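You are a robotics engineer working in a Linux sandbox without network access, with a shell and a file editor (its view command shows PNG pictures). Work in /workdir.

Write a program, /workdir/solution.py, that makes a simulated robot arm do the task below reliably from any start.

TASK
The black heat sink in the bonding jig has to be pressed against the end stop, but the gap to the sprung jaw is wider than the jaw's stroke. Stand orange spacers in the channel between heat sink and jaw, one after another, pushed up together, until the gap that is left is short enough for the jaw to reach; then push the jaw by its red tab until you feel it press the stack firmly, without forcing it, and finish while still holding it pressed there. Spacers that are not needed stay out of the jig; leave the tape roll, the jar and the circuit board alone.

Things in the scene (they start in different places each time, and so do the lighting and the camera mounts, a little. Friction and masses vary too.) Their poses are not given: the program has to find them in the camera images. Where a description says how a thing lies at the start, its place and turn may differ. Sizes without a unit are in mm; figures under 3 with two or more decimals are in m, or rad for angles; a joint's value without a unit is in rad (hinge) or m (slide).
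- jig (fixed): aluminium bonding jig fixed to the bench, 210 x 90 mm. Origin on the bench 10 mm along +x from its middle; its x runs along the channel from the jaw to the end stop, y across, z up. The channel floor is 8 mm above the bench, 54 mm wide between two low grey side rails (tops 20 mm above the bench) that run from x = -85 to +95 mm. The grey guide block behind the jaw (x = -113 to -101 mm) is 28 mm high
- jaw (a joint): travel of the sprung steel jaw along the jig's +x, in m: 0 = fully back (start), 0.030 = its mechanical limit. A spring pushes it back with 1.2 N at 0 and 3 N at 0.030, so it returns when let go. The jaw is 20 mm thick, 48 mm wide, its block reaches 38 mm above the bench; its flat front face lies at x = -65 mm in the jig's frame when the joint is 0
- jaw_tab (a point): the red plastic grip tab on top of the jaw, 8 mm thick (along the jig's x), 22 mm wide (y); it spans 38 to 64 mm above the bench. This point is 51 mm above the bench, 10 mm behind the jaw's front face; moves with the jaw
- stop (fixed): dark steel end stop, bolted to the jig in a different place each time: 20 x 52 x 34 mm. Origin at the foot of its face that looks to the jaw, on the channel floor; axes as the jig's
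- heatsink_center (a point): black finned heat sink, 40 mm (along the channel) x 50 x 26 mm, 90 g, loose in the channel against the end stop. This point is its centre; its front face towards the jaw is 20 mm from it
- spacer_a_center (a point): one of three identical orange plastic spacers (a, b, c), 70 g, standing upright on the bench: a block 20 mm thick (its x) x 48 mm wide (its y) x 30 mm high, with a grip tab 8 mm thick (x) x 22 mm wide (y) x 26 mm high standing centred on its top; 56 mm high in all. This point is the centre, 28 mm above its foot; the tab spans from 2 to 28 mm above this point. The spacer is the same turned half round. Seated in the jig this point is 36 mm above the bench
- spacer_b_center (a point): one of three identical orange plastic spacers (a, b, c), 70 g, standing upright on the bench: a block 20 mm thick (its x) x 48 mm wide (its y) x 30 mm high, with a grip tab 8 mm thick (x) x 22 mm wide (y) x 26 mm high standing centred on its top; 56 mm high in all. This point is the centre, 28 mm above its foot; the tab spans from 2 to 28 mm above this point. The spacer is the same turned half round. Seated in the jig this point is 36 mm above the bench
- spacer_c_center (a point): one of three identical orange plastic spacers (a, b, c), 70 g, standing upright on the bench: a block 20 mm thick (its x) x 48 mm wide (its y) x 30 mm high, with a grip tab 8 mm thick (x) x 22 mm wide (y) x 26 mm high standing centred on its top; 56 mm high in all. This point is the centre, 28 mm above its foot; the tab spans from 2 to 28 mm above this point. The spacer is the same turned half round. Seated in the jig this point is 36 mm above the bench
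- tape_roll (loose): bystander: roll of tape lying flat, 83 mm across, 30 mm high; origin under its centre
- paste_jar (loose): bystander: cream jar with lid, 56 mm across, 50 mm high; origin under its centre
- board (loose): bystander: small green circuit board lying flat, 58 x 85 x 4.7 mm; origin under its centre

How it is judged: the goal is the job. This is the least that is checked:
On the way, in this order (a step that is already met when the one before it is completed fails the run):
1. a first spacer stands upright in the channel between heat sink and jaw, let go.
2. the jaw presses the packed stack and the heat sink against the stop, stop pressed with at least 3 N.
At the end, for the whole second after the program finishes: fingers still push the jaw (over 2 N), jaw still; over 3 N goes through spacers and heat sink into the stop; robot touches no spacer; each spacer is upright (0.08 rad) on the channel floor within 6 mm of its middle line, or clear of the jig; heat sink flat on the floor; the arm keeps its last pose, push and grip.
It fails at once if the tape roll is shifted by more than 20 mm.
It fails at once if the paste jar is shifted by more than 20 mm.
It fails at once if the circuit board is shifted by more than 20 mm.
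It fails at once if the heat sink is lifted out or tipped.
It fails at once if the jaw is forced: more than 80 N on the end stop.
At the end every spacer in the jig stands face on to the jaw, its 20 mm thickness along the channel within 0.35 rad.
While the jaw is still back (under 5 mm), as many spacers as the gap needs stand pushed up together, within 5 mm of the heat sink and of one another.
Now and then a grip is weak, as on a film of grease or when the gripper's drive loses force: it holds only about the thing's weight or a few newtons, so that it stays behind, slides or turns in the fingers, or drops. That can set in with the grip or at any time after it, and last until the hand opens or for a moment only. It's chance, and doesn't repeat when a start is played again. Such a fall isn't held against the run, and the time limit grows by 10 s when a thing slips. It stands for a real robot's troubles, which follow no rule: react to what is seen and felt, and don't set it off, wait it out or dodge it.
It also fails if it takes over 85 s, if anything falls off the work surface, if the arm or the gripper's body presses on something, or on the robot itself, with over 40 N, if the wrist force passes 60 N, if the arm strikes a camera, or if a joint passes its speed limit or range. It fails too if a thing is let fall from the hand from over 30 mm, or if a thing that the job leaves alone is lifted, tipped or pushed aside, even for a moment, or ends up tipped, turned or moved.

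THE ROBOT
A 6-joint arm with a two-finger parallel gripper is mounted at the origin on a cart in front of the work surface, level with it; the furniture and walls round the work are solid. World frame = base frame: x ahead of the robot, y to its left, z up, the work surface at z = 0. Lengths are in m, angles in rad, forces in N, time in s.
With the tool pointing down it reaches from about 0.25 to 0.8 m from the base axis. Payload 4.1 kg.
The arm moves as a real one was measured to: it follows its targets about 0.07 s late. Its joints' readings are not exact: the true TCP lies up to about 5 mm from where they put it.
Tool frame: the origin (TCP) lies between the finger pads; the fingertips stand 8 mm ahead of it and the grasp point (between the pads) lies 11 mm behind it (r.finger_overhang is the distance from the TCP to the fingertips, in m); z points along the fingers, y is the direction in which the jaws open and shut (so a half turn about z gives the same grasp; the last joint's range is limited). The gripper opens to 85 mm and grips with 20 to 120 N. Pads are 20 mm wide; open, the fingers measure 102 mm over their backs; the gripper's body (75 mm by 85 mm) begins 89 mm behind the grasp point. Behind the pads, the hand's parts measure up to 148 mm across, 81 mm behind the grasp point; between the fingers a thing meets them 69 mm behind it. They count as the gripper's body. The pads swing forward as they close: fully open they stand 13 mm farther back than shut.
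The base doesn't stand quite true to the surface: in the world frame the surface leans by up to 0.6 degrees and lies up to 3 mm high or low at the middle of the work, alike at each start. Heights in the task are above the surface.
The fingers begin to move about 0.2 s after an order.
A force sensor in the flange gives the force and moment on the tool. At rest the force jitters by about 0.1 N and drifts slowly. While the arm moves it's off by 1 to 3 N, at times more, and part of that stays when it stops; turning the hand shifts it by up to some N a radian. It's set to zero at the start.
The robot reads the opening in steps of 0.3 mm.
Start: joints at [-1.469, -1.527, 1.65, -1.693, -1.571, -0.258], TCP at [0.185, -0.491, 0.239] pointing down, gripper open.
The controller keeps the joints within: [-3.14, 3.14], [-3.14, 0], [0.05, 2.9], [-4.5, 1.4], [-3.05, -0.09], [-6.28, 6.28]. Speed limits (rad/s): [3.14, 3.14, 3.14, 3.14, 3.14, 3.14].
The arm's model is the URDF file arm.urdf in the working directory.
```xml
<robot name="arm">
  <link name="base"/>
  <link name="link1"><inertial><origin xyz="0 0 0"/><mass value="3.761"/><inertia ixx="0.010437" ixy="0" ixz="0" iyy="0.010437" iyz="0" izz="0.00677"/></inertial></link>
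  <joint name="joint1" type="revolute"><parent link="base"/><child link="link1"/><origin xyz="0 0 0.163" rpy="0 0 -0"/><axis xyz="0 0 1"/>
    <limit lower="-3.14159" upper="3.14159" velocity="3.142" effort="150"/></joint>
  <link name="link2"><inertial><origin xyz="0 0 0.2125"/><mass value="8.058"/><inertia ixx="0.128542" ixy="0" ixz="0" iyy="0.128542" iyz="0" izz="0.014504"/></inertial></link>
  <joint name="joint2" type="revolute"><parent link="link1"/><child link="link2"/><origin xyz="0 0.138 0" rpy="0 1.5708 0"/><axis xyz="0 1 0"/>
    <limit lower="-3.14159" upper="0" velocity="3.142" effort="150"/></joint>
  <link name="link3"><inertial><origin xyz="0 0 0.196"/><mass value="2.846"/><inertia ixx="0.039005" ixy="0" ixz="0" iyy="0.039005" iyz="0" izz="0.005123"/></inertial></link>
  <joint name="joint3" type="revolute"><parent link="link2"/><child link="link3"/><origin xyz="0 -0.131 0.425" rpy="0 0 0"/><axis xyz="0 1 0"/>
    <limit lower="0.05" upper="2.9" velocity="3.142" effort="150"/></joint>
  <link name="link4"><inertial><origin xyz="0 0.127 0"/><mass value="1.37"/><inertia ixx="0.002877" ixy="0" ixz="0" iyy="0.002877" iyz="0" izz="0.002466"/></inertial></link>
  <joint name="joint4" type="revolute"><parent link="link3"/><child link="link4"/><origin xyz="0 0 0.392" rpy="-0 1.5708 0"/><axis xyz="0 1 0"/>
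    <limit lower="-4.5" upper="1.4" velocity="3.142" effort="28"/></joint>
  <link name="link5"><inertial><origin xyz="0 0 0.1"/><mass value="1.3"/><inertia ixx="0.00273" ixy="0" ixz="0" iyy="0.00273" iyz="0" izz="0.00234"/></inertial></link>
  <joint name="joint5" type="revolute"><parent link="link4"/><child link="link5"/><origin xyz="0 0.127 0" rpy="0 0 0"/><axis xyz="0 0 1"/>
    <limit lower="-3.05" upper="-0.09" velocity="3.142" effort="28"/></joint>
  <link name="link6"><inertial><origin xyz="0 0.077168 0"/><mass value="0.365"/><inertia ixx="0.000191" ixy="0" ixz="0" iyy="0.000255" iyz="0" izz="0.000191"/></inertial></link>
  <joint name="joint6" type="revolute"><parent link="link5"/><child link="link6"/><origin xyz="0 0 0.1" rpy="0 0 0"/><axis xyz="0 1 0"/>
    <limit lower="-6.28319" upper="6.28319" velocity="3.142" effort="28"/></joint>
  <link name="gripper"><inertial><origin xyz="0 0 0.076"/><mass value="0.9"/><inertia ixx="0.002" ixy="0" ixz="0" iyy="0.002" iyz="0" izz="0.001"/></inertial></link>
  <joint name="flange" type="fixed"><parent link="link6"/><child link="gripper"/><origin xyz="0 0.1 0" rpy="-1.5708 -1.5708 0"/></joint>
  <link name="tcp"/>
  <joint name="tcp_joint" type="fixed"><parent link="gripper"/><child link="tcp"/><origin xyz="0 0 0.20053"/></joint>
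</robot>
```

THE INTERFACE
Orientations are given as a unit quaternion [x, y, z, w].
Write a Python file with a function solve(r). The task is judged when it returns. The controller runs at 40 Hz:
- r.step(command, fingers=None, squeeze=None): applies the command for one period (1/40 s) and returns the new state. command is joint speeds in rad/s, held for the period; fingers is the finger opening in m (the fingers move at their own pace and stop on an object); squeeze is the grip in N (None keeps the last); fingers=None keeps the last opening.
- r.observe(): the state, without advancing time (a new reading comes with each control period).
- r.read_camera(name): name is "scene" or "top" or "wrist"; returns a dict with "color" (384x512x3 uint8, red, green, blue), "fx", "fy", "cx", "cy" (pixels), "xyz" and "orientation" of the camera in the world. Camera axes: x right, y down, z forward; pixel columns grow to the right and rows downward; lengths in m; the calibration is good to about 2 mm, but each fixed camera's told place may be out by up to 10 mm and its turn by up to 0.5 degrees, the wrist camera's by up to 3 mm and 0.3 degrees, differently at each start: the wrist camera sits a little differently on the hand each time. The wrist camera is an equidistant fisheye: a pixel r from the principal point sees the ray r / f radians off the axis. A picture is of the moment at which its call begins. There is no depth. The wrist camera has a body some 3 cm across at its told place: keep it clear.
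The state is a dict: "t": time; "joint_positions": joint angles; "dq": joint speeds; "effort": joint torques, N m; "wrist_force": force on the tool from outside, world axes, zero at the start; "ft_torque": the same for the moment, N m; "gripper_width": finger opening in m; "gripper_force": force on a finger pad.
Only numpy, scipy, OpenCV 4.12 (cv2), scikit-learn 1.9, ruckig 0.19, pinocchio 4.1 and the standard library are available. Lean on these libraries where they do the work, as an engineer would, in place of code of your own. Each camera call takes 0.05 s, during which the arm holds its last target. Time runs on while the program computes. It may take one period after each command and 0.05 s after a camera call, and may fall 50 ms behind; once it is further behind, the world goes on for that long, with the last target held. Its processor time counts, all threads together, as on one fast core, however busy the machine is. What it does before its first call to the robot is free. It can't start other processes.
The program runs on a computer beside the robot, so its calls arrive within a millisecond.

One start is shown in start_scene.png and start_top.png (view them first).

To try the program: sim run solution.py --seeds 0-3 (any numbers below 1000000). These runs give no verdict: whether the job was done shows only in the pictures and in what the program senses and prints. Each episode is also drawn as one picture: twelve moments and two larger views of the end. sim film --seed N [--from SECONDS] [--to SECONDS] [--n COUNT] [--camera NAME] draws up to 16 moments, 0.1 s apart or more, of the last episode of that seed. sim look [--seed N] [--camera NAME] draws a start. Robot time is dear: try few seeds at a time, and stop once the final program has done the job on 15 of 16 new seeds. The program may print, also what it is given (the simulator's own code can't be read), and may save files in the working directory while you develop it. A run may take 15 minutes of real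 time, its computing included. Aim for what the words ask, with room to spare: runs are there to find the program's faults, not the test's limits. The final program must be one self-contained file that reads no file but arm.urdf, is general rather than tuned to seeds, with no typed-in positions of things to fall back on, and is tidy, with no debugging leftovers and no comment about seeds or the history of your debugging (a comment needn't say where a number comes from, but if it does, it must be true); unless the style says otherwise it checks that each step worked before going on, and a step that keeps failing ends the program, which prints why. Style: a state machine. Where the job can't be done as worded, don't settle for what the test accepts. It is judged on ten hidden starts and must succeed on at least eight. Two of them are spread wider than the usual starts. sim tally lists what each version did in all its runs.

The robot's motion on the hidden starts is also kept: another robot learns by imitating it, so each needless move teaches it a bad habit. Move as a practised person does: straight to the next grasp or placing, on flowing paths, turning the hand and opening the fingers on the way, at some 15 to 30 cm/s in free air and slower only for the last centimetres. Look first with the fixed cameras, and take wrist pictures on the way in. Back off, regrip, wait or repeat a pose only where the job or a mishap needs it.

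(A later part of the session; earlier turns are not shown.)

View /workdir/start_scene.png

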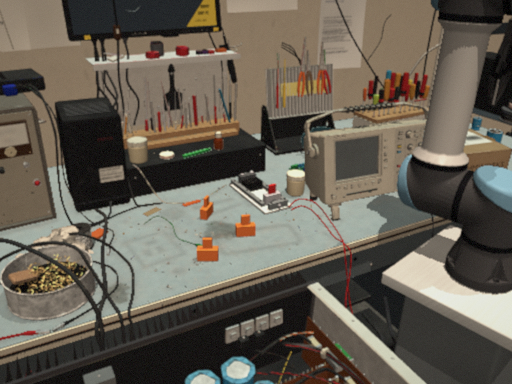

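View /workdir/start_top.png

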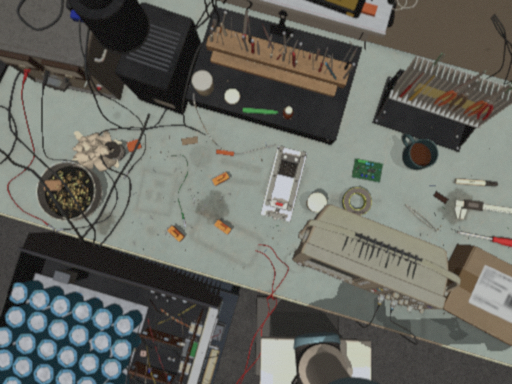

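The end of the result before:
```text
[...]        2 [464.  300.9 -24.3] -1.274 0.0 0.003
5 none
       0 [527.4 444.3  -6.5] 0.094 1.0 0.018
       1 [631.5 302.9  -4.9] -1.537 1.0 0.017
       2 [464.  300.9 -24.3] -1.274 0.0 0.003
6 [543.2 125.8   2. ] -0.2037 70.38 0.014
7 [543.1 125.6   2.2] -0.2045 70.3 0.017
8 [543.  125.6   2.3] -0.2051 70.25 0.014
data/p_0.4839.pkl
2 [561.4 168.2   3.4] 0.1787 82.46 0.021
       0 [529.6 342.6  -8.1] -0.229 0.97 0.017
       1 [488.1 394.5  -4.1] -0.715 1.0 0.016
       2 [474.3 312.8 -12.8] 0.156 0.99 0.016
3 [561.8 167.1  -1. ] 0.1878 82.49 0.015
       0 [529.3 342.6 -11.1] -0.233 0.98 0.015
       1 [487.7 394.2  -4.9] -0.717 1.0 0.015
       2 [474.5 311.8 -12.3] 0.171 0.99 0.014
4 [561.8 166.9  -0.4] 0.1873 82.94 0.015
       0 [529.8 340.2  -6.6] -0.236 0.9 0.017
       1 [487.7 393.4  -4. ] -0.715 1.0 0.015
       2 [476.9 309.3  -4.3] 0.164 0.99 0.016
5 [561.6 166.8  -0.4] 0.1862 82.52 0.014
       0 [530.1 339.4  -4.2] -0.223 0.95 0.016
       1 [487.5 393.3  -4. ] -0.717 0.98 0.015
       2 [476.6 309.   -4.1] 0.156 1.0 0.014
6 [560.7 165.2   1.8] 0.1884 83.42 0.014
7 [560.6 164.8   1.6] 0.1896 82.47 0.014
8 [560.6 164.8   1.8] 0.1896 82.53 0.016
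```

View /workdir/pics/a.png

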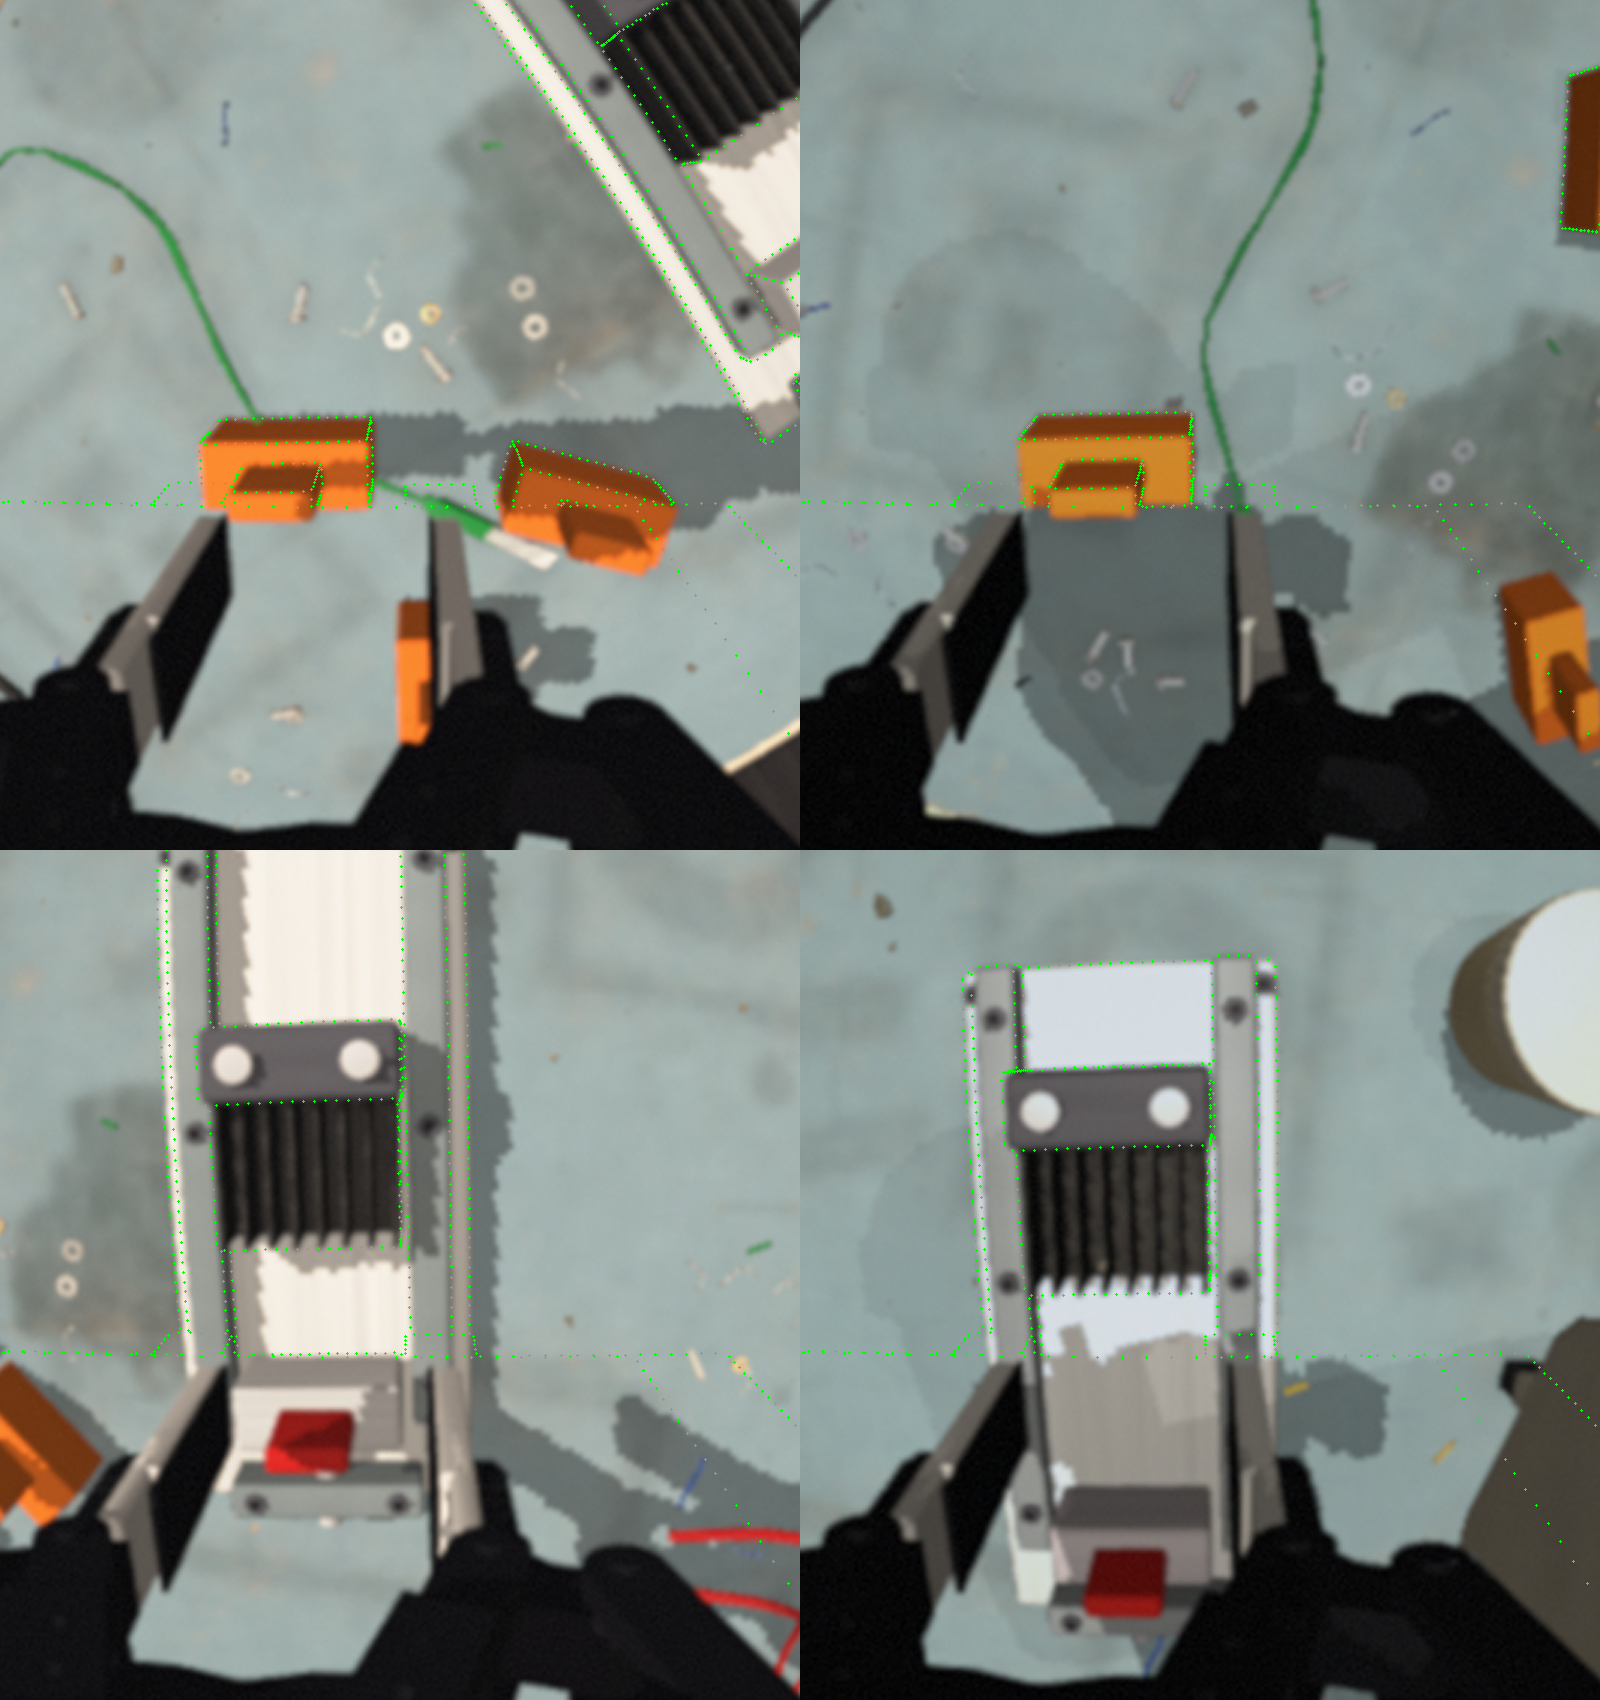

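```bash
cd /workdir; python - <<'E'
s=open('dev/part1.py').read()
s=s.replace('''(-14, 14), (side * (half - 3), side * (half + 12)), (-45, 10)''','''(-13, 13), (side * (half - 3), side * (half + 12)), (-60, 9)''').replace("box((-22, 22), (side * (half - 3), side * 80), (-120, -28))","box((-18, 18), (side * (half - 3), side * 78), (-120, -52))")
s=s.replace("offsets = steps[nearest] + 0.5 + np.clip(cover.sum(axis=1), 1, 3)","offsets = steps[nearest] + 0.5 + np.clip(cover.sum(axis=1), 1, 3) + EDGE_BIAS")
s=s.replace("GAMMA = 2.2\n","GAMMA = 2.2\nEDGE_BIAS = 0.35        # pixels by which blur makes an orange thing look smaller\n")
s=s.replace("SPACER_MIDDLE = np.array([0, 0, 19]) * MM\n","SPACER_MIDDLE = np.array([0, 0, 19]) * MM\nSPACER_TAB = np.array([0, 0, 46]) * MM      # where the pads take hold\n")
a=s.index('# How far a spacer may be')
s=s[:a]+'''# How far a spacer may be from where it is expected: along and about its own x, y and z.
STANDING = np.array([10 * MM, 10 * MM, 1 * MM, 0.003, 0.003, 0.3])
HELD = np.array([2 * MM, 4 * MM, 1.5 * MM, 0.005, 0.05, 0.2])
ASKEW = np.array([3 * MM, 3 * MM, 3 * MM, 0.03, 0.03, 0.03])
ANYHOW = np.array([20 * MM, 20 * MM, 20 * MM, 0.5, 0.5, 0.5])
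GOOD_FIT = 0.7

Fit = namedtuple("Fit", "pose share points")


def fit_spacer(views, pose, freedom, others, solids, reaches=(10, 5, 3)):
    """Fit a spacer's outline to the pictures; share is the part of the visible points that fit."""
    moved = np.zeros(6)
    for reach in reaches:
        matches = [match_outline(view, pose, others, solids, reach) for view in views]
        points, normals, distances = (np.concatenate([m[k] for m in matches]) for k in range(3))
        if len(points) < 8:
            return Fit(pose, 0.0, 0)
        normals = normals @ pose.rotation
        slopes = np.c_[normals, np.cross(to_local(pose, points) - SPACER_TAB, normals)] * freedom
        matrix, wanted = np.r_[slopes, np.eye(6)], np.r_[distances, -moved]
        fit = least_squares(lambda x: matrix @ x - wanted, np.zeros(6), lambda x: matrix,
                            loss="soft_l1", f_scale=reach / 6, max_nfev=8)
        moved += fit.x
        shift, turn = np.split(fit.x * freedom, 2)
        pose = pose * pin.SE3(pin.exp3(turn), SPACER_TAB + shift) * frame(-SPACER_TAB)
    visible = sum(m[3] for m in matches)
    return Fit(pose, np.sum(np.abs(fit.fun[:-6]) < 1.2) / visible, visible)


def align_on_tab(view, jig):
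    """Shift a fixed camera's picture so that it shows the jaw's tab where the jig has it."""
    tab = JAW_TAB - 13 * MM * UP
    span = np.arange(-50, 51) * MM
    points = to_world(jig.pose, grid(tab[0] + span, span, tab[2]))
    red = cv2.GaussianBlur(np.maximum(redness(view.sample(points)), 0), (0, 0), 8)
    seen = points[np.unravel_index(red.argmax(), red.shape)]
    view.centre = view.centre + view.project(seen) - view.project(to_world(jig.pose, tab))


def search_spacer(views, near, others, jig, step=2 * MM):
    """The best fit of a spacer, lying anyhow, to the orange that the others don't explain."""
    view, solids, bench = views[0], jig.solids(), jig.pose.translation[2]
    span = np.arange(-0.2, 0.2, step)
    points = grid(near[0] + span, near[1] + span, bench + 20 * MM)
    orange = is_orange(view.sample(points))
    swollen = [(pose, corners + [[-2 * MM], [2 * MM]]) for pose, corners in spacer_solids(others)]
    orange[orange] = view.sees(points[orange]) & np.isinf(first_hit(view.eye, points[orange], swollen))
    count, labels = cv2.connectedComponents(orange.astype(np.uint8))
    patches = sorted((points[labels == label] for label in range(1, count)), key=len, reverse=True)
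    rests = ((0, 0, 20 * MM), (np.pi / 2, 0, 12 * MM), (0, np.pi / 2, 24 * MM))  # pitch, roll, height

    def nearness(pose):
        matches = [match_outline(v, pose, others, solids, 8) for v in views]
        return sum(np.exp(-(m[2] / 3) ** 2).sum() - 0.3 * m[3] for m in matches)

    fits = []
    for patch in patches[:3]:
        if len(patch) * step ** 2 < 200 * MM ** 2:
            break
        ray = patch.mean(axis=0) - view.eye
        guesses = [frame(view.eye + ray * (bench + height + raised - view.eye[2]) / ray[2],
                         yaw, pitch, roll) * frame(-SPACER_MIDDLE)
                   for pitch, roll, height in rests for raised in (0, 14 * MM)
                   for yaw in np.arange(0, 2 * np.pi if pitch or roll else np.pi, np.pi / 6)]
        fits += [fit_spacer(views, guess, ANYHOW, others, solids, (12, 8, 5, 3, 3))
                 for guess in sorted(guesses, key=nearness, reverse=True)[:8]]
        if max(fit.share for fit in fits) > 0.9:
            break
    return max(fits, key=lambda fit: (fit.share - 0.5) * fit.points, default=Fit(None, 0.0, 0))
'''
open('dev/part1.py','w').write(s)
E
cat > dev/part2.py <<'E'


# -------------------------------------------------------------------- motion

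FREE_SPEED = 0.27
NEAR_SPEED = 0.11
ACCELERATION, JERK = 1.2, 10.0
TURN_RADIUS = 0.17      # a turn of the hand is timed like an arc of this radius
BUMP_FORCE = 10.0
HAND_DOWN = pin.SE3(np.diag([1.0, -1.0, -1.0]), np.zeros(3))
ALL_AXES, HEIGHT = np.ones(6), np.eye(6)[2]
LEVEL = ALL_AXES - HEIGHT


class Mishap(Exception):
    """A step did not go as planned."""


class Bump(Mishap):
    """The hand met something unexpectedly."""


def coordinates(tool):
    """x, y, z, yaw, pitch and roll of a tool pose; the angles are zero when it points down."""
    return np.r_[tool.translation, pin.rpy.matrixToRpy((tool * HAND_DOWN).rotation)[::-1]]


def tool_pose(values):
    return frame(values[:3], *values[3:]) * HAND_DOWN


class Stroke:
    """A jerk-limited straight change of the hand's coordinates. Strokes that overlap add up."""

    def __init__(self, change, speed):
        self.change, self.time = change, 0.0
        self.length = max(np.linalg.norm(change[:3]), np.linalg.norm(change[3:]) * TURN_RADIUS, 1e-6)
        limits, self.profile = ruckig.InputParameter(1), ruckig.Trajectory(1)
        limits.current_position, limits.target_position = [0.0], [self.length]
        limits.max_velocity, limits.max_acceleration, limits.max_jerk = [speed], [ACCELERATION], [JERK]
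        ruckig.Ruckig(1).calculate(limits, self.profile)

    @property
    def time_left(self):
        return self.profile.duration - self.time

    @property
    def rest(self):
        return self.change * (1 - self.profile.at_time(self.time)[0][0] / self.length)


class Arm:
    """Moves the hand by overlapping strokes, and watches the wrist force and the grip."""

    def __init__(self, model):
        self.model, self.data, self.tcp = model, model.createData(), model.getFrameId("tcp")
        self.strokes, self.forces = [], deque(maxlen=12)
        self.opening, self.squeeze = None, None
        self.least_opening = 0.0        # below this, what was held is gone

    def connect(self, robot):
        self.robot, self.state = robot, robot.observe()
        self.joints = np.array(self.state["joint_positions"])
        self.goal = coordinates(self.tool)

    def forward(self, joints):
        return pin.SE3(pin.framesForwardKinematics(self.model, self.data, joints)
                       or self.data.oMf[self.tcp])

    @property
    def tool(self):
        return self.forward(np.array(self.state["joint_positions"]))

    @property
    def width(self):
        return self.state["gripper_width"]

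    @property
    def target(self):
        return self.goal - sum(stroke.rest for stroke in self.strokes)

    def force(self, readings=1):
        return np.mean(list(self.forces)[-readings:], axis=0)

    def move(self, tool, speed, axes=ALL_AXES):
        """Start a stroke that takes the chosen coordinates to those of the tool pose."""
        return self.shift((coordinates(tool) - self.goal) * axes, speed)

    def shift(self, change, speed):
        self.goal = self.goal + change
        self.strokes.append(Stroke(change, speed))
        return self.strokes[-1]

    def step(self, pace=1.0):
        for stroke in self.strokes:
            stroke.time += PERIOD * pace
        self.strokes = [stroke for stroke in self.strokes if stroke.time_left > 0]
        wanted, joints = tool_pose(self.target), self.joints
        for _ in range(2):
            reached = self.forward(joints)
            error = np.r_[wanted.translation - reached.translation,
                          pin.log3(wanted.rotation @ reached.rotation.T)]
            jacobian = pin.computeFrameJacobian(self.model, self.data, joints, self.tcp,
                                                pin.LOCAL_WORLD_ALIGNED)
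            joints = joints + np.linalg.solve(jacobian.T @ jacobian + 1e-5 * np.eye(6), jacobian.T @ error)
        joints = np.clip(joints, self.model.lowerPositionLimit + 0.02, self.model.upperPositionLimit - 0.02)
        speeds = (joints - self.joints) / PERIOD
        speeds /= max(1.0, np.max(np.abs(speeds) / (0.8 * self.model.velocityLimit)))
        self.joints = self.joints + speeds * PERIOD
        self.state = self.robot.step(speeds, fingers=self.opening, squeeze=self.squeeze)
        self.forces.append(np.array(self.state["wrist_force"]))

    def run(self, until):
        """Go on until the condition holds; stop and raise on a bump or a lost grip."""
        while not until():
            self.step()
            if np.linalg.norm(self.force(2) - np.median(self.forces, axis=0)) > BUMP_FORCE:
                self.stop_here()
                raise Bump("the hand bumped into something")
            if self.width < self.least_opening:
                self.brake()
                raise Mishap("the spacer slipped out of the fingers")

    def finish(self, lead=0.0):
        """Go on until the strokes have no more than this time left."""
        self.run(lambda: all(stroke.time_left <= lead for stroke in self.strokes))

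    def brake(self):
        for pace in np.linspace(1, 0, 8)[1:-1]:
            self.step(pace)
        self.goal, self.strokes = self.target, []

    def stop_here(self):
        """Drop the strokes and the lead that the target has over the arm."""
        self.goal, self.strokes = coordinates(self.tool), []
        self.forces.clear()
        self.step()

    def feel(self, direction, force, travel, speed):
        """Creep along the direction; True if the force is met within the travel."""
        unloaded = self.force(3)
        for _ in range(int(travel / speed / PERIOD) + 3):
            self.goal = self.goal + np.r_[direction * speed * PERIOD, 0, 0, 0]
            self.step()
            if (unloaded - self.force()) @ direction > force:
                self.stop_here()
                return True
            if self.width < self.least_opening:
                raise Mishap("the spacer slipped out of the fingers")
        return False

    def wait_for(self, condition, timeout):
        for _ in range(round(timeout / PERIOD)):
            if condition():
                break
            self.step()
        return condition()

    def look(self):
        self.state = self.robot.observe()
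        return View(self.robot.read_camera("wrist"), True, hand_solids(self.tool, self.width))


# ------------------------------------------------------------------ planning

OPENING = 40 * MM
FINGERTIP = 7 * MM      # ahead of the TCP, at the openings used
STEEPEST_HAND = 0.85
Grasp = namedtuple("Grasp", "grip width square")    # grip: the spacer's pose in the tool's frame


def hand_points(opening):
    """Points on the fingers, their links, the gripper's body and the camera, in the tool's frame."""
    half, tip = opening / MM / 2, FINGERTIP / MM
    parts = [((-10, 0, 10), (half, half + 8), np.arange(tip, -56, -8)),
             ((-18, 18), (half, 45), (-60, -75)), ((-18, 18), (58, 72), (-92,)),
             ((-38, 0, 38), (0, 22, 43), (-100,)), ((60, 90), (6, 36), (-165,))]
    points = np.array([p for part in parts for p in itertools.product(*part)], float) * MM
    return np.r_[points, points * [1, -1, 1]]


def is_clear(points, solids, margin):
    """Whether all the points keep the margin from all the solids."""
    for pose, corners in solids:
        local = to_local(pose, points)
        if np.all((local > corners[0] - margin) & (local < corners[1] + margin), axis=1).any():
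            return False
    return True


def hand_fits(tool, opening, solids, bench):
    points = to_world(tool, hand_points(opening))
    return (tilt_of(tool * HAND_DOWN) < STEEPEST_HAND and abs(yaw_of(tool)) < 2.6
            and points[:, 2].min() > bench + 2 * MM and is_clear(points, solids, 1 * MM))


def plan_grasp(pose, solids, bench, heading):
    """The grasp of a spacer's tab that is nearest to square on and leaves the hand room."""
    solids = solids + [(pose, SPACER_BOXES[0])]
    turns = sorted((0, np.pi), key=lambda turn: -np.cos(yaw_of(pose) + turn - heading))
    for slant, across, depth in itertools.product(np.radians([0, 22, 45, 67, 90]), (False, True),
                                                  np.array([10, 5, 0]) * MM):
        for turn, side in itertools.product(turns, (1, -1)):
            tool = (frame(SPACER_TAB, turn + across * np.pi / 2, side * slant) * HAND_DOWN
                    * frame((0, 0, depth - FINGERTIP)))
            width = (8 if across else 22) * MM
            if hand_fits(pose * tool, width + 14 * MM, solids, bench):
                return Grasp(tool.inverse(), width, slant == 0 and not across)
    return None


def upright(pose, height):
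    return frame((*pose.translation[:2], height), yaw_of(pose))


# ------------------------------------------------------------- state machine

SQUEEZE = 30.0
CROSSING_HEIGHT = 0.31          # of the TCP, to pass over the instruments on the bench
HOP_HEIGHT = 105 * MM           # of the TCP above the bench, with an empty hand
CARRY_HEIGHT = 74 * MM          # of a carried spacer's foot: above the tabs in the jig
REACH_MARGIN = 0.8 * MM         # of the jaw's stroke, kept for pressing
PACKED_GAP = 3 * MM
STANDOFF, HOVER = 3.5 * MM, 3.5 * MM        # from the stack and the floor, where feeling begins
TOUCH_FORCE, PRESS_FORCE = 3.0, 16.0
PRESS_LEAN = 0.28               # the hand leans to the open side, away from the instruments
MOST_MISHAPS = 6


class Job:
    """Each state is a method that does one step, checks it and returns the next state."""

    def __init__(self, robot):
        self.robot = robot
        self.arm = Arm(pin.buildModelFromUrdf("arm.urdf"))
        self.jig, self.spacers, self.homes = None, [], []
        self.index, self.grasp, self.last_seen = None, None, None
        self.mishaps = 0

    def run(self):
        self.arm.connect(self.robot)
        state = self.survey
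        while state:
            try:
                state = state()
            except Mishap as mishap:
                print(f"{self.arm.state['t']:.1f} s, {state.__name__}: {mishap}")
                self.mishaps += 1
                if self.mishaps > MOST_MISHAPS:
                    print("Giving up: the steps keep failing.")
                    return
                state = self.survey if state == self.survey else self.recover

    # What is known of the scene.

    @property
    def bench(self):
        return self.jig.pose.translation[2]

    @property
    def others(self):
        return [pose for i, pose in enumerate(self.spacers) if i != self.index]

    @property
    def obstacles(self):
        return self.jig.solids() + spacer_solids(self.others)

    @property
    def needed(self):
        return max(1, int(np.ceil((self.jig.gap - JAW_STROKE + REACH_MARGIN) / SPACER_THICKNESS)))

    def on_jig(self, pose):
        outline = to_world(pose, SPACER_EDGES[0]) * [1, 1, 0] + (self.bench + FLOOR / 2) * UP
        return not is_clear(outline, [(self.jig.pose, JIG_PLATE)], 2 * MM)

    def in_channel(self, pose):
        local = self.jig.pose.actInv(pose)
        x, y, z = local.translation
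        return (JAW_FACE < x < self.jig.sink_face and abs(y) < 5 * MM and abs(z - FLOOR) < 5 * MM
                and tilt_of(local) < 0.08 and abs(fold(yaw_of(local))) < 0.4)

    def stack(self, skip=None):
        """The spacers that stand packed against the heat sink, and the x of their free face."""
        packed, face = [], self.jig.sink_face
        places = {i: self.jig.pose.actInv(pose) for i, pose in enumerate(self.spacers)
                  if i != skip and self.in_channel(pose)}
        for i in sorted(places, key=lambda i: -places[i].translation[0]):
            x = places[i].translation[0]
            if face - x - SPACER_THICKNESS / 2 > PACKED_GAP or abs(fold(yaw_of(places[i]))) > 0.1:
                break
            packed.append(i)
            face = min(x - SPACER_THICKNESS / 2, face - SPACER_THICKNESS)
        return packed, face

    def slot_tool(self, standoff, height):
        """The tool pose that holds the spacer this far from the stack and above the bench."""
        x = self.stack(skip=self.index)[1] - SPACER_THICKNESS / 2 - standoff
        tools = [self.jig.pose * frame((x, 0, height), turn) * self.grasp.grip.inverse()
                 for turn in (0, np.pi)]
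        return min(tools, key=lambda tool: abs(yaw_of(tool)))

    def update_jig(self, view, reach=8 * MM, move_all=False):
        """Refit the jig; the spacers on it (or all of them) move with it."""
        jig = fit_jig(view, self.jig, self.spacers, reach)
        if jig is not None:
            change = jig.pose * self.jig.pose.inverse()
            if move_all:
                change = frame(jig.pose.translation - self.jig.pose.translation)
                self.homes = [change * pose for pose in self.homes]
            self.spacers = [change * pose if move_all or (i != self.index and self.on_jig(pose))
                            else pose for i, pose in enumerate(self.spacers)]
            self.jig = jig
        return jig is not None

    def refit(self, views, pose, freedom):
        return fit_spacer(views, pose, freedom, self.others, self.jig.solids())

    def fly(self, tool, lead=0.2):
        """Rise to the tool pose's height and go over to it, rounding the corner."""
        arm, height = self.arm, tool.translation[2]
        if arm.goal[2] < height:
            arm.move(tool, FREE_SPEED, HEIGHT)
            arm.run(lambda: arm.target[2] > height - 38 * MM)
        over = arm.move(tool, FREE_SPEED, LEVEL)
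        arm.run(lambda: over.time_left < lead + 0.5)
        arm.move(tool, FREE_SPEED, HEIGHT)
        arm.finish(lead)

    # The states.

    def survey(self):
        """Map the bench with the top camera."""
        view = View(self.robot.read_camera("top"))
        self.jig, self.spacers = survey_jig(view), survey_spacers(view)
        if self.jig is None or not self.spacers:
            raise Mishap("the top camera shows no jig or no spacers")
        self.homes = list(self.spacers)
        return self.enter

    def enter(self):
        """Cross over to the first spacer, and measure the jig in passing."""
        arm = self.arm
        if self.choose() != self.reach:
            return None
        above = self.above_grasp()
        arm.opening = OPENING
        arm.shift((CROSSING_HEIGHT - arm.goal[2]) * HEIGHT, 0.18)
        arm.finish(0.45)
        over = arm.move(above, FREE_SPEED, LEVEL)
        arm.run(lambda: np.linalg.norm(over.rest[:2]) < 0.21)
        self.update_jig(arm.look(), 30 * MM, move_all=True)
        arm.move(self.above_grasp(), 0.19, HEIGHT)
        return self.reach

    def choose(self):
        """Pick the next spacer: one astray on the jig first, else the handiest. Or go on to press."""
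        packed, face = self.stack()
        loose = [i for i in range(len(self.spacers)) if i not in packed]
        astray = [i for i in loose if self.on_jig(self.spacers[i])]
        if len(packed) >= self.needed and not astray:
            return self.reach_jaw
        slot, heading = to_world(self.jig.pose, (face, 0, 0)), yaw_of(self.jig.pose)

        def effort(i):
            pose = self.spacers[i]
            return (np.linalg.norm(pose.translation - slot) + tilt_of(pose)
                    + 0.06 * abs(fold(yaw_of(pose) - heading)))

        for self.index in sorted(astray or loose, key=effort):
            self.grasp = plan_grasp(self.spacers[self.index], self.obstacles, self.bench, heading)
            if self.grasp is not None:
                return self.reach
        print("Giving up: no spacer is left that the fingers can get at.")
        return None

    def grasp_tool(self):
        return self.spacers[self.index] * self.grasp.grip.inverse()

    def above_grasp(self):
        tool = self.grasp_tool()
        rise = max(self.bench + HOP_HEIGHT - tool.translation[2], 45 * MM)
        return frame(-tool.rotation[:, 2] * rise / -tool.rotation[2, 2]) * tool

    def reach(self):
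        """Come down on the spacer's tab, corrected by a wrist picture, and close the fingers."""
        arm, pose = self.arm, self.spacers[self.index]
        standing = tilt_of(pose) < 0.05 and self.grasp.square
        speed = NEAR_SPEED if standing else 0.04
        self.last_seen = pose.translation
        arm.opening = self.grasp.width + (18 if standing else 14) * MM
        self.fly(self.above_grasp())
        arm.move(self.grasp_tool(), speed)
        arm.run(lambda: arm.target[2] < self.above_grasp().translation[2] - 3 * MM)
        fit = self.refit([arm.look()], pose, STANDING if standing else ASKEW)
        if fit.share < GOOD_FIT:
            arm.brake()
            raise Mishap("the spacer is not where it was expected")
        self.spacers[self.index] = upright(fit.pose, fit.pose.translation[2]) if standing else fit.pose
        arm.move(self.grasp_tool(), NEAR_SPEED)
        try:
            arm.finish(0.15 if standing else 0.0)
        except Bump:
            if np.linalg.norm(arm.tool.translation - self.grasp_tool().translation) > 5 * MM:
                raise
            arm.shift(2 * MM * HEIGHT, NEAR_SPEED)
        return self.close

    def close(self):
        """Close on the tab, and check that the fingers stop at its width."""
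        arm = self.arm
        arm.opening, arm.squeeze = 0.0, SQUEEZE
        arm.wait_for(lambda: arm.width < 3 * MM or arm.state["gripper_force"] > SQUEEZE / 2, 0.8)
        arm.wait_for(lambda: not arm.strokes, 0.3)
        if abs(arm.width - self.grasp.width) > 4 * MM:
            raise Mishap(f"the fingers closed to {arm.width / MM:.0f} mm, not on the tab")
        arm.least_opening = self.grasp.width - 5 * MM
        arm.forces.clear()
        wanted = len(self.stack(skip=self.index)[0]) < self.needed
        return self.carry if wanted and self.grasp.square else self.set_aside

    def carry(self):
        """Bring the spacer over its slot, measure it and the jig in one picture, and lower it."""
        arm = self.arm
        if not self.in_channel(self.spacers[self.index]):
            self.fly(self.slot_tool(STANDOFF, CARRY_HEIGHT))
            arm.move(self.slot_tool(STANDOFF, FLOOR + HOVER), 0.085)
            arm.run(lambda: arm.target[2] < self.slot_tool(0, CARRY_HEIGHT - 3 * MM).translation[2])
        view = arm.look()
        self.spacers[self.index] = held = arm.tool * self.grasp.grip
        fit = self.refit([view], held, HELD)
        if fit.share < GOOD_FIT:
            fit = self.refit([view], fit.pose, HELD * [2, 1, 6, 1, 6, 1])
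        if fit.share < GOOD_FIT or tilt_of(fit.pose) > 0.3:
            arm.brake()
            print("The spacer has shifted in the fingers.")
            return self.set_aside
        if not self.update_jig(view) and not self.update_jig(view, 30 * MM):
            arm.brake()
            print("The jig does not show in the wrist picture.")
            return self.set_aside
        held = fit.pose
        if tilt_of(held) < 0.05:
            held = frame(to_world(held, SPACER_MIDDLE), yaw_of(held)) * frame(-SPACER_MIDDLE)
        self.grasp = self.grasp._replace(grip=arm.tool.actInv(held))
        arm.move(self.slot_tool(STANDOFF, FLOOR + HOVER), 0.06)
        arm.finish(0.05)
        return self.seat

    def seat(self):
        """Push the spacer up to the stack, then set it on the floor, both by feel."""
        arm, along = self.arm, self.jig.pose.rotation[:, 0]
        if arm.feel(along, TOUCH_FORCE, STANDOFF + 2.5 * MM, 0.012):
            arm.shift(np.r_[-0.3 * MM * along, 0, 0, 0], NEAR_SPEED)
        if not arm.feel(-UP, TOUCH_FORCE, HOVER + 3 * MM, 0.012):
            print("No floor was felt under the spacer.")
        return self.release

    def let_go(self):
        arm = self.arm
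        arm.opening, arm.least_opening = self.grasp.width + 16 * MM, 0.0
        self.spacers[self.index] = arm.tool * self.grasp.grip
        self.last_seen = self.spacers[self.index].translation
        if not arm.wait_for(lambda: arm.width > self.grasp.width + 8 * MM, 1.0):
            raise Mishap("the fingers did not open")
        arm.forces.clear()

    def release(self):
        """Let go, and check in a wrist picture that the spacer stands packed."""
        self.let_go()
        view = self.arm.look()
        pose = self.spacers[self.index]
        self.update_jig(view)
        fit = self.refit([view], upright(pose, self.bench + FLOOR), STANDING * [1, 1, 0.3, 1, 1, 1])
        if fit.share < GOOD_FIT:
            raise Mishap("the spacer does not stand upright in the channel")
        self.spacers[self.index] = upright(fit.pose, self.bench + FLOOR)
        if self.index not in self.stack()[0]:
            raise Mishap("the spacer does not stand against the stack")
        return self.choose

    def set_aside(self):
        """Put the held spacer on a free spot of the bench: upright if the hand's angle allows."""
        arm, grip = self.arm, self.grasp.grip
        spot = self.free_spot()
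        if spot is None:
            print("Giving up: no room to put the spacer down.")
            return None
        lowest = to_world(arm.tool * grip, SPACER_EDGES[0])[:, 2].min()
        height = max(arm.goal[2] + self.bench + CARRY_HEIGHT - lowest,
                     spot.translation[2] + CARRY_HEIGHT)
        self.fly(frame((height - spot.translation[2]) * UP) * spot, 0.1)
        try:
            arm.move(frame(8 * MM * UP) * spot, 0.07)
            arm.finish()
            arm.feel(-UP, TOUCH_FORCE, 14 * MM, 0.015)
        except Bump:
            print("The spacer met the bench early.")
        self.let_go()
        self.mishaps += 1
        return self.recover

    def free_spot(self):
        """A tool pose that rests the held spacer near where the spacers first stood."""
        grip, here = self.grasp.grip, self.arm.tool
        offsets = np.array(list(itertools.product((0, -35, 35), (0, -35, 35), (0,)))) * MM
        places = sorted((home.translation + offset for home in self.homes for offset in offsets),
                        key=lambda place: np.linalg.norm(place - here.translation))
        for pitch, roll in ((0, 0), (np.pi / 2, 0), (-np.pi / 2, 0), (0, np.pi / 2), (0, -np.pi / 2)):
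            rest = frame(pitch=pitch, roll=roll)
            rest = frame(yaw=yaw_of(here) - yaw_of(rest * grip.inverse())) * rest
            outline = to_world(rest, SPACER_EDGES[0])
            for place in places:
                shift = np.r_[place[:2], self.bench - outline[:, 2].min()]
                tool = frame(shift) * rest * grip.inverse()
                if hand_fits(tool, OPENING, self.obstacles, self.bench) \
                        and is_clear(outline + shift, self.obstacles, 15 * MM):
                    return tool
        return None

    def recover(self):
        """Let go, back off, and find out from two pictures how all the spacers are now."""
        arm = self.arm
        if arm.least_opening:
            if arm.width > arm.least_opening:
                return self.set_aside
            self.last_seen, arm.least_opening = arm.tool.translation, 0.0
        arm.opening = OPENING
        arm.wait_for(lambda: arm.width > 30 * MM or arm.target[2] > self.bench + 70 * MM, 0.6)
        arm.shift(np.r_[-arm.tool.rotation[:, 2] * 20 * MM, 0, 0, 0], NEAR_SPEED)
        heading = np.clip(arm.goal[3], -1.6, 1.6)
        self.fly(frame((*self.last_seen[:2], self.bench + 0.15), heading) * frame((-30 * MM, 0, 0)) * HAND_DOWN, 0.0)
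        wrist, scene = arm.look(), View(self.robot.read_camera("scene"))
        self.update_jig(wrist, 12 * MM)
        align_on_tab(scene, self.jig)
        self.relocate([wrist, scene])
        return self.choose

    def relocate(self, views):
        """Keep the spacers that still fit their poses, and search for those that don't."""
        solids, kept, lost = self.jig.solids(), [], []
        for self.index, pose in enumerate(self.spacers):
            rested = self.at_rest(pose)
            fit = self.refit(views, rested, STANDING if tilt_of(rested) == 0 else ASKEW)
            if fit.share >= GOOD_FIT or not fit.points and not views[0].sees(pose.translation[None])[0]:
                kept.append(self.at_rest(fit.pose))
            else:
                lost.append(pose)
        for _ in range(3 - len(kept)):
            fit = search_spacer(views, self.last_seen, kept, self.jig)
            if fit.share < 0.6:
                break
            kept.append(self.at_rest(fit.pose))
        self.spacers, self.index = kept, None

    def at_rest(self, pose):
        """The pose made exactly upright if it is nearly so on the bench or the channel's floor."""
        height = self.bench + (FLOOR if self.on_jig(pose) else 0.0)
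        if tilt_of(pose) < 0.1 and abs(pose.translation[2] - height) < 6 * MM:
            return upright(pose, height)
        return pose

    def jaw_tool(self, x, height):
        """The tool pose with the shut fingers' side at this x of the jig, their tips this high."""
        side = np.sign(np.mean([to_local(self.jig.pose, home.translation)[1] for home in self.homes]))
        return (self.jig.pose * frame((x - 10 * MM, 0, height), roll=-side * PRESS_LEAN)
                * HAND_DOWN * frame((0, 0, -self.robot.finger_overhang)))

    def reach_jaw(self):
        """Shut the fingers on the way, check the stack once more, and come down behind the tab."""
        arm, start = self.arm, JAW_TAB_BACK - 8 * MM
        self.index, self.last_seen = None, to_world(self.jig.pose, (self.stack()[1], 0, 0))
        above = self.jaw_tool(start, 88 * MM)
        arm.move(above, FREE_SPEED, HEIGHT)
        arm.run(lambda: arm.target[2] > self.bench + 62 * MM)
        arm.opening = 0.0
        self.fly(above)
        arm.move(self.jaw_tool(start, 47 * MM), NEAR_SPEED)
        arm.finish(0.0)
        return self.press

    def press(self):
        """Push the jaw until it presses the stack, and check that the force stays."""
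        arm, along = self.arm, self.jig.pose.rotation[:, 0]
        contact = JAW_TAB_BACK + self.jig.gap - len(self.stack()[0]) * SPACER_THICKNESS
        unloaded = arm.force(3)

        def push():
            return (unloaded - arm.force(2)) @ along

        arm.move(self.jaw_tool(contact - 5 * MM, 47 * MM), 0.04)
        arm.finish(0.05)
        steady = 0
        while steady < 12:
            short = PRESS_FORCE - push()
            steady = steady + 1 if abs(short) < 3 else 0
            speed = 0.009 if short > PRESS_FORCE - 6 else 0.0003 * short
            arm.goal = arm.goal + np.r_[along * speed * PERIOD, 0, 0, 0]
            arm.step()
            beyond = (arm.tool.translation - self.jaw_tool(contact, 47 * MM).translation) @ along
            if beyond > 9 * MM:
                raise Mishap("the jaw met no resistance")
        print(f"Pressing {len(self.stack()[0])} spacers in a gap of {self.jig.gap / MM:.1f} mm "
              f"with {push():.0f} N. {beyond / MM:.1f}")
        return None


def solve(r):
    Job(r).run()
E
cat > dev/wrap.py <<'E'


# ---- development harness
import pickle as _pk, time as _tm
class _Rec:
    def __init__(s,r): s.r=r;s.log=[];s.pics=[];s.finger_overhang=r.finger_overhang;s.job=None;s.ev=[]
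    def observe(s): return s.r.observe()
    def read_camera(s,n):
        st=s.r.observe();d=s.r.read_camera(n);s.pics.append(dict(d,name=n,s=st,state=s.cur));return d
    def step(s,c,fingers=None,squeeze=None):
        fingers=_fault(s,fingers)
        st=s.r.step(c,fingers=fingers,squeeze=squeeze);s.log.append((s.cur,st,np.array(c),s.job.arm.joints.copy()));return st
def _fault(s,f): return f
_fs,_fj=fit_spacer,fit_jig
def _n(p): return np.r_[p.translation*1e3,pin.rpy.matrixToRpy(p.rotation)[::-1]*100].round(1).tolist()
def solve(r):
    R=_Rec(r);J=Job(R);R.job=J;R.cur='init';g=globals()
    def ev(x): R.ev.append('%.2f %s %s'%(J.arm.state['t'],R.cur,x))
    def fs(v,p,fr,o,so,*a):
        f=_fs(v,p,fr,o,so,*a)
        if not a: ev('spacer %s d=%s share %.2f n %d'%(_n(f.pose),_n(p.actInv(f.pose)),f.share,f.points));R.pics[-1].setdefault('fits',[]).append(f.pose.homogeneous)
        return f
    def fj(v,j,*a):
        f=_fj(v,j,*a);ev('jig '+(str(_n(f.pose)[:4])+' gap %.2f'%(f.gap*1e3) if f else 'NONE'));R.pics[-1]['jig']=(f or j).pose.homogeneous,(f or j).stop;return f
    g['fit_spacer'],g['fit_jig']=fs,fj
    for n in 'survey enter choose reach close carry seat release set_aside recover reach_jaw press'.split():
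        def mk(n,f):
            def w():
                R.cur=n
                if n in('recover','reach_jaw','set_aside','press'):ev('start')
                return f()
            w.__name__=n;return w
        setattr(J,n,mk(n,getattr(J,n)))
    try: J.run()
    finally:
        R.cur='end'
        for _ in range(_TAIL):R.step(np.zeros(6))
        R.read_camera('wrist');R.read_camera('scene')
        n='data/r_%.4f_%.4f.pkl'%tuple(R.pics[0]['xyz'][:2]);print(n)
        if _VERB or J.mishaps: print('\n'.join(R.ev))
        _pk.dump((R.pics,R.log,R.ev),open(n,'wb'))
_VERB=True;_TAIL=20
E
cat > dev/build.sh <<'E'
cd /workdir; cat dev/part1.py dev/part2.py > solution.py; cat solution.py dev/wrap.py > dev/dbg.py
E
sh dev/build.sh; sim run dev/dbg.py --seeds 0
```

```text
seed 0: ran (20.22 s)
  peaks (forces smoothed over 0.04 s; joint_speed as a share of its limit): {'wrist_N': 19.05, 'joint_speed': 0.55}
  printed:
    No floor was felt under the spacer.
    8.8 s, release: the spacer does not stand upright in the channel
    Pressing 2 spacers in a gap of 51.6 mm with 15 N. 2.5
    data/r_0.4845_0.2021.pkl
    3.00 choose jig [531.2, 199.4, 0.3, -6.1] gap 51.10
    4.38 reach spacer [529.4, 335.1, -0.0, 115.1, -0.0, 0.0] d=[0.5, -0.7, -0.3, -0.1, -0.0, 0.0] share 0.99 n 68
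    6.62 carry spacer [504.1, 201.1, 73.0, -3.2, -0.6, 0.0] d=[-0.2, -2.1, -0.6, 0.8, -0.6, 0.0] share 0.98 n 41
    6.62 carry jig [530.4, 199.4, 0.8, -6.7] gap 52.06
    8.75 release jig [530.2, 199.1, 0.6, -6.6] gap 52.03
    8.75 release spacer [507.7, 200.9, 8.6, -6.6, 0.0, 0.0] d=[0.0, 0.0, 0.0, 0.0, -0.0, 0.0] share 0.00 n 0
    8.75 recover start
    9.62 recover jig [530.6, 200.2, -0.0, -6.4] gap 51.58
    9.62 recover spacer [614.6, 302.7, -0.9, -151.3, -0.0, 0.0] d=[-3.7, -2.0, -0.8, 5.8, -0.0, 0.0] share 0.77 n 184
    9.62 recover spacer [506.5, 202.7, 4.9, -8.3, -0.1, 0.0] d=[-1.4, 1.7, -3.0, -1.6, -0.1, 0.0] share 0.96 n 122
    9.62 recover spacer [452.9, 426.2, -1.8, 32.3, -0.0, -0.0] d=[-5.2, 2.4, -1.8, 11.4, -0.0, -0.0] share 0.97 n 149
    10.93 reach spacer [615.4, 303.4, 0.0, -150.5, -0.0, 0.0] d=[-0.6, 0.9, 0.1, 0.8, -0.0, 0.0] share 1.00 n 65
    13.35 carry spacer [484.9, 202.7, 73.1, -6.8, -0.7, 0.0] d=[0.5, -1.8, -0.2, 1.5, -0.7, 0.0] share 0.98 n 42
    13.35 carry jig [530.4, 199.7, 0.6, -6.4] gap 51.60
    15.32 release jig [530.2, 199.3, 0.6, -6.4] gap 51.61
    15.32 release spacer [490.2, 202.6, 8.6, -6.8, -0.0, -0.0] d=[2.5, 0.2, -0.0, -0.4, -0.0, -0.0] share 1.00 n 13
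    15.32 reach_jaw start
    16.55 press start
seed 0 drawn, picture: /workdir/pics/film_16_0.png
1 run
```

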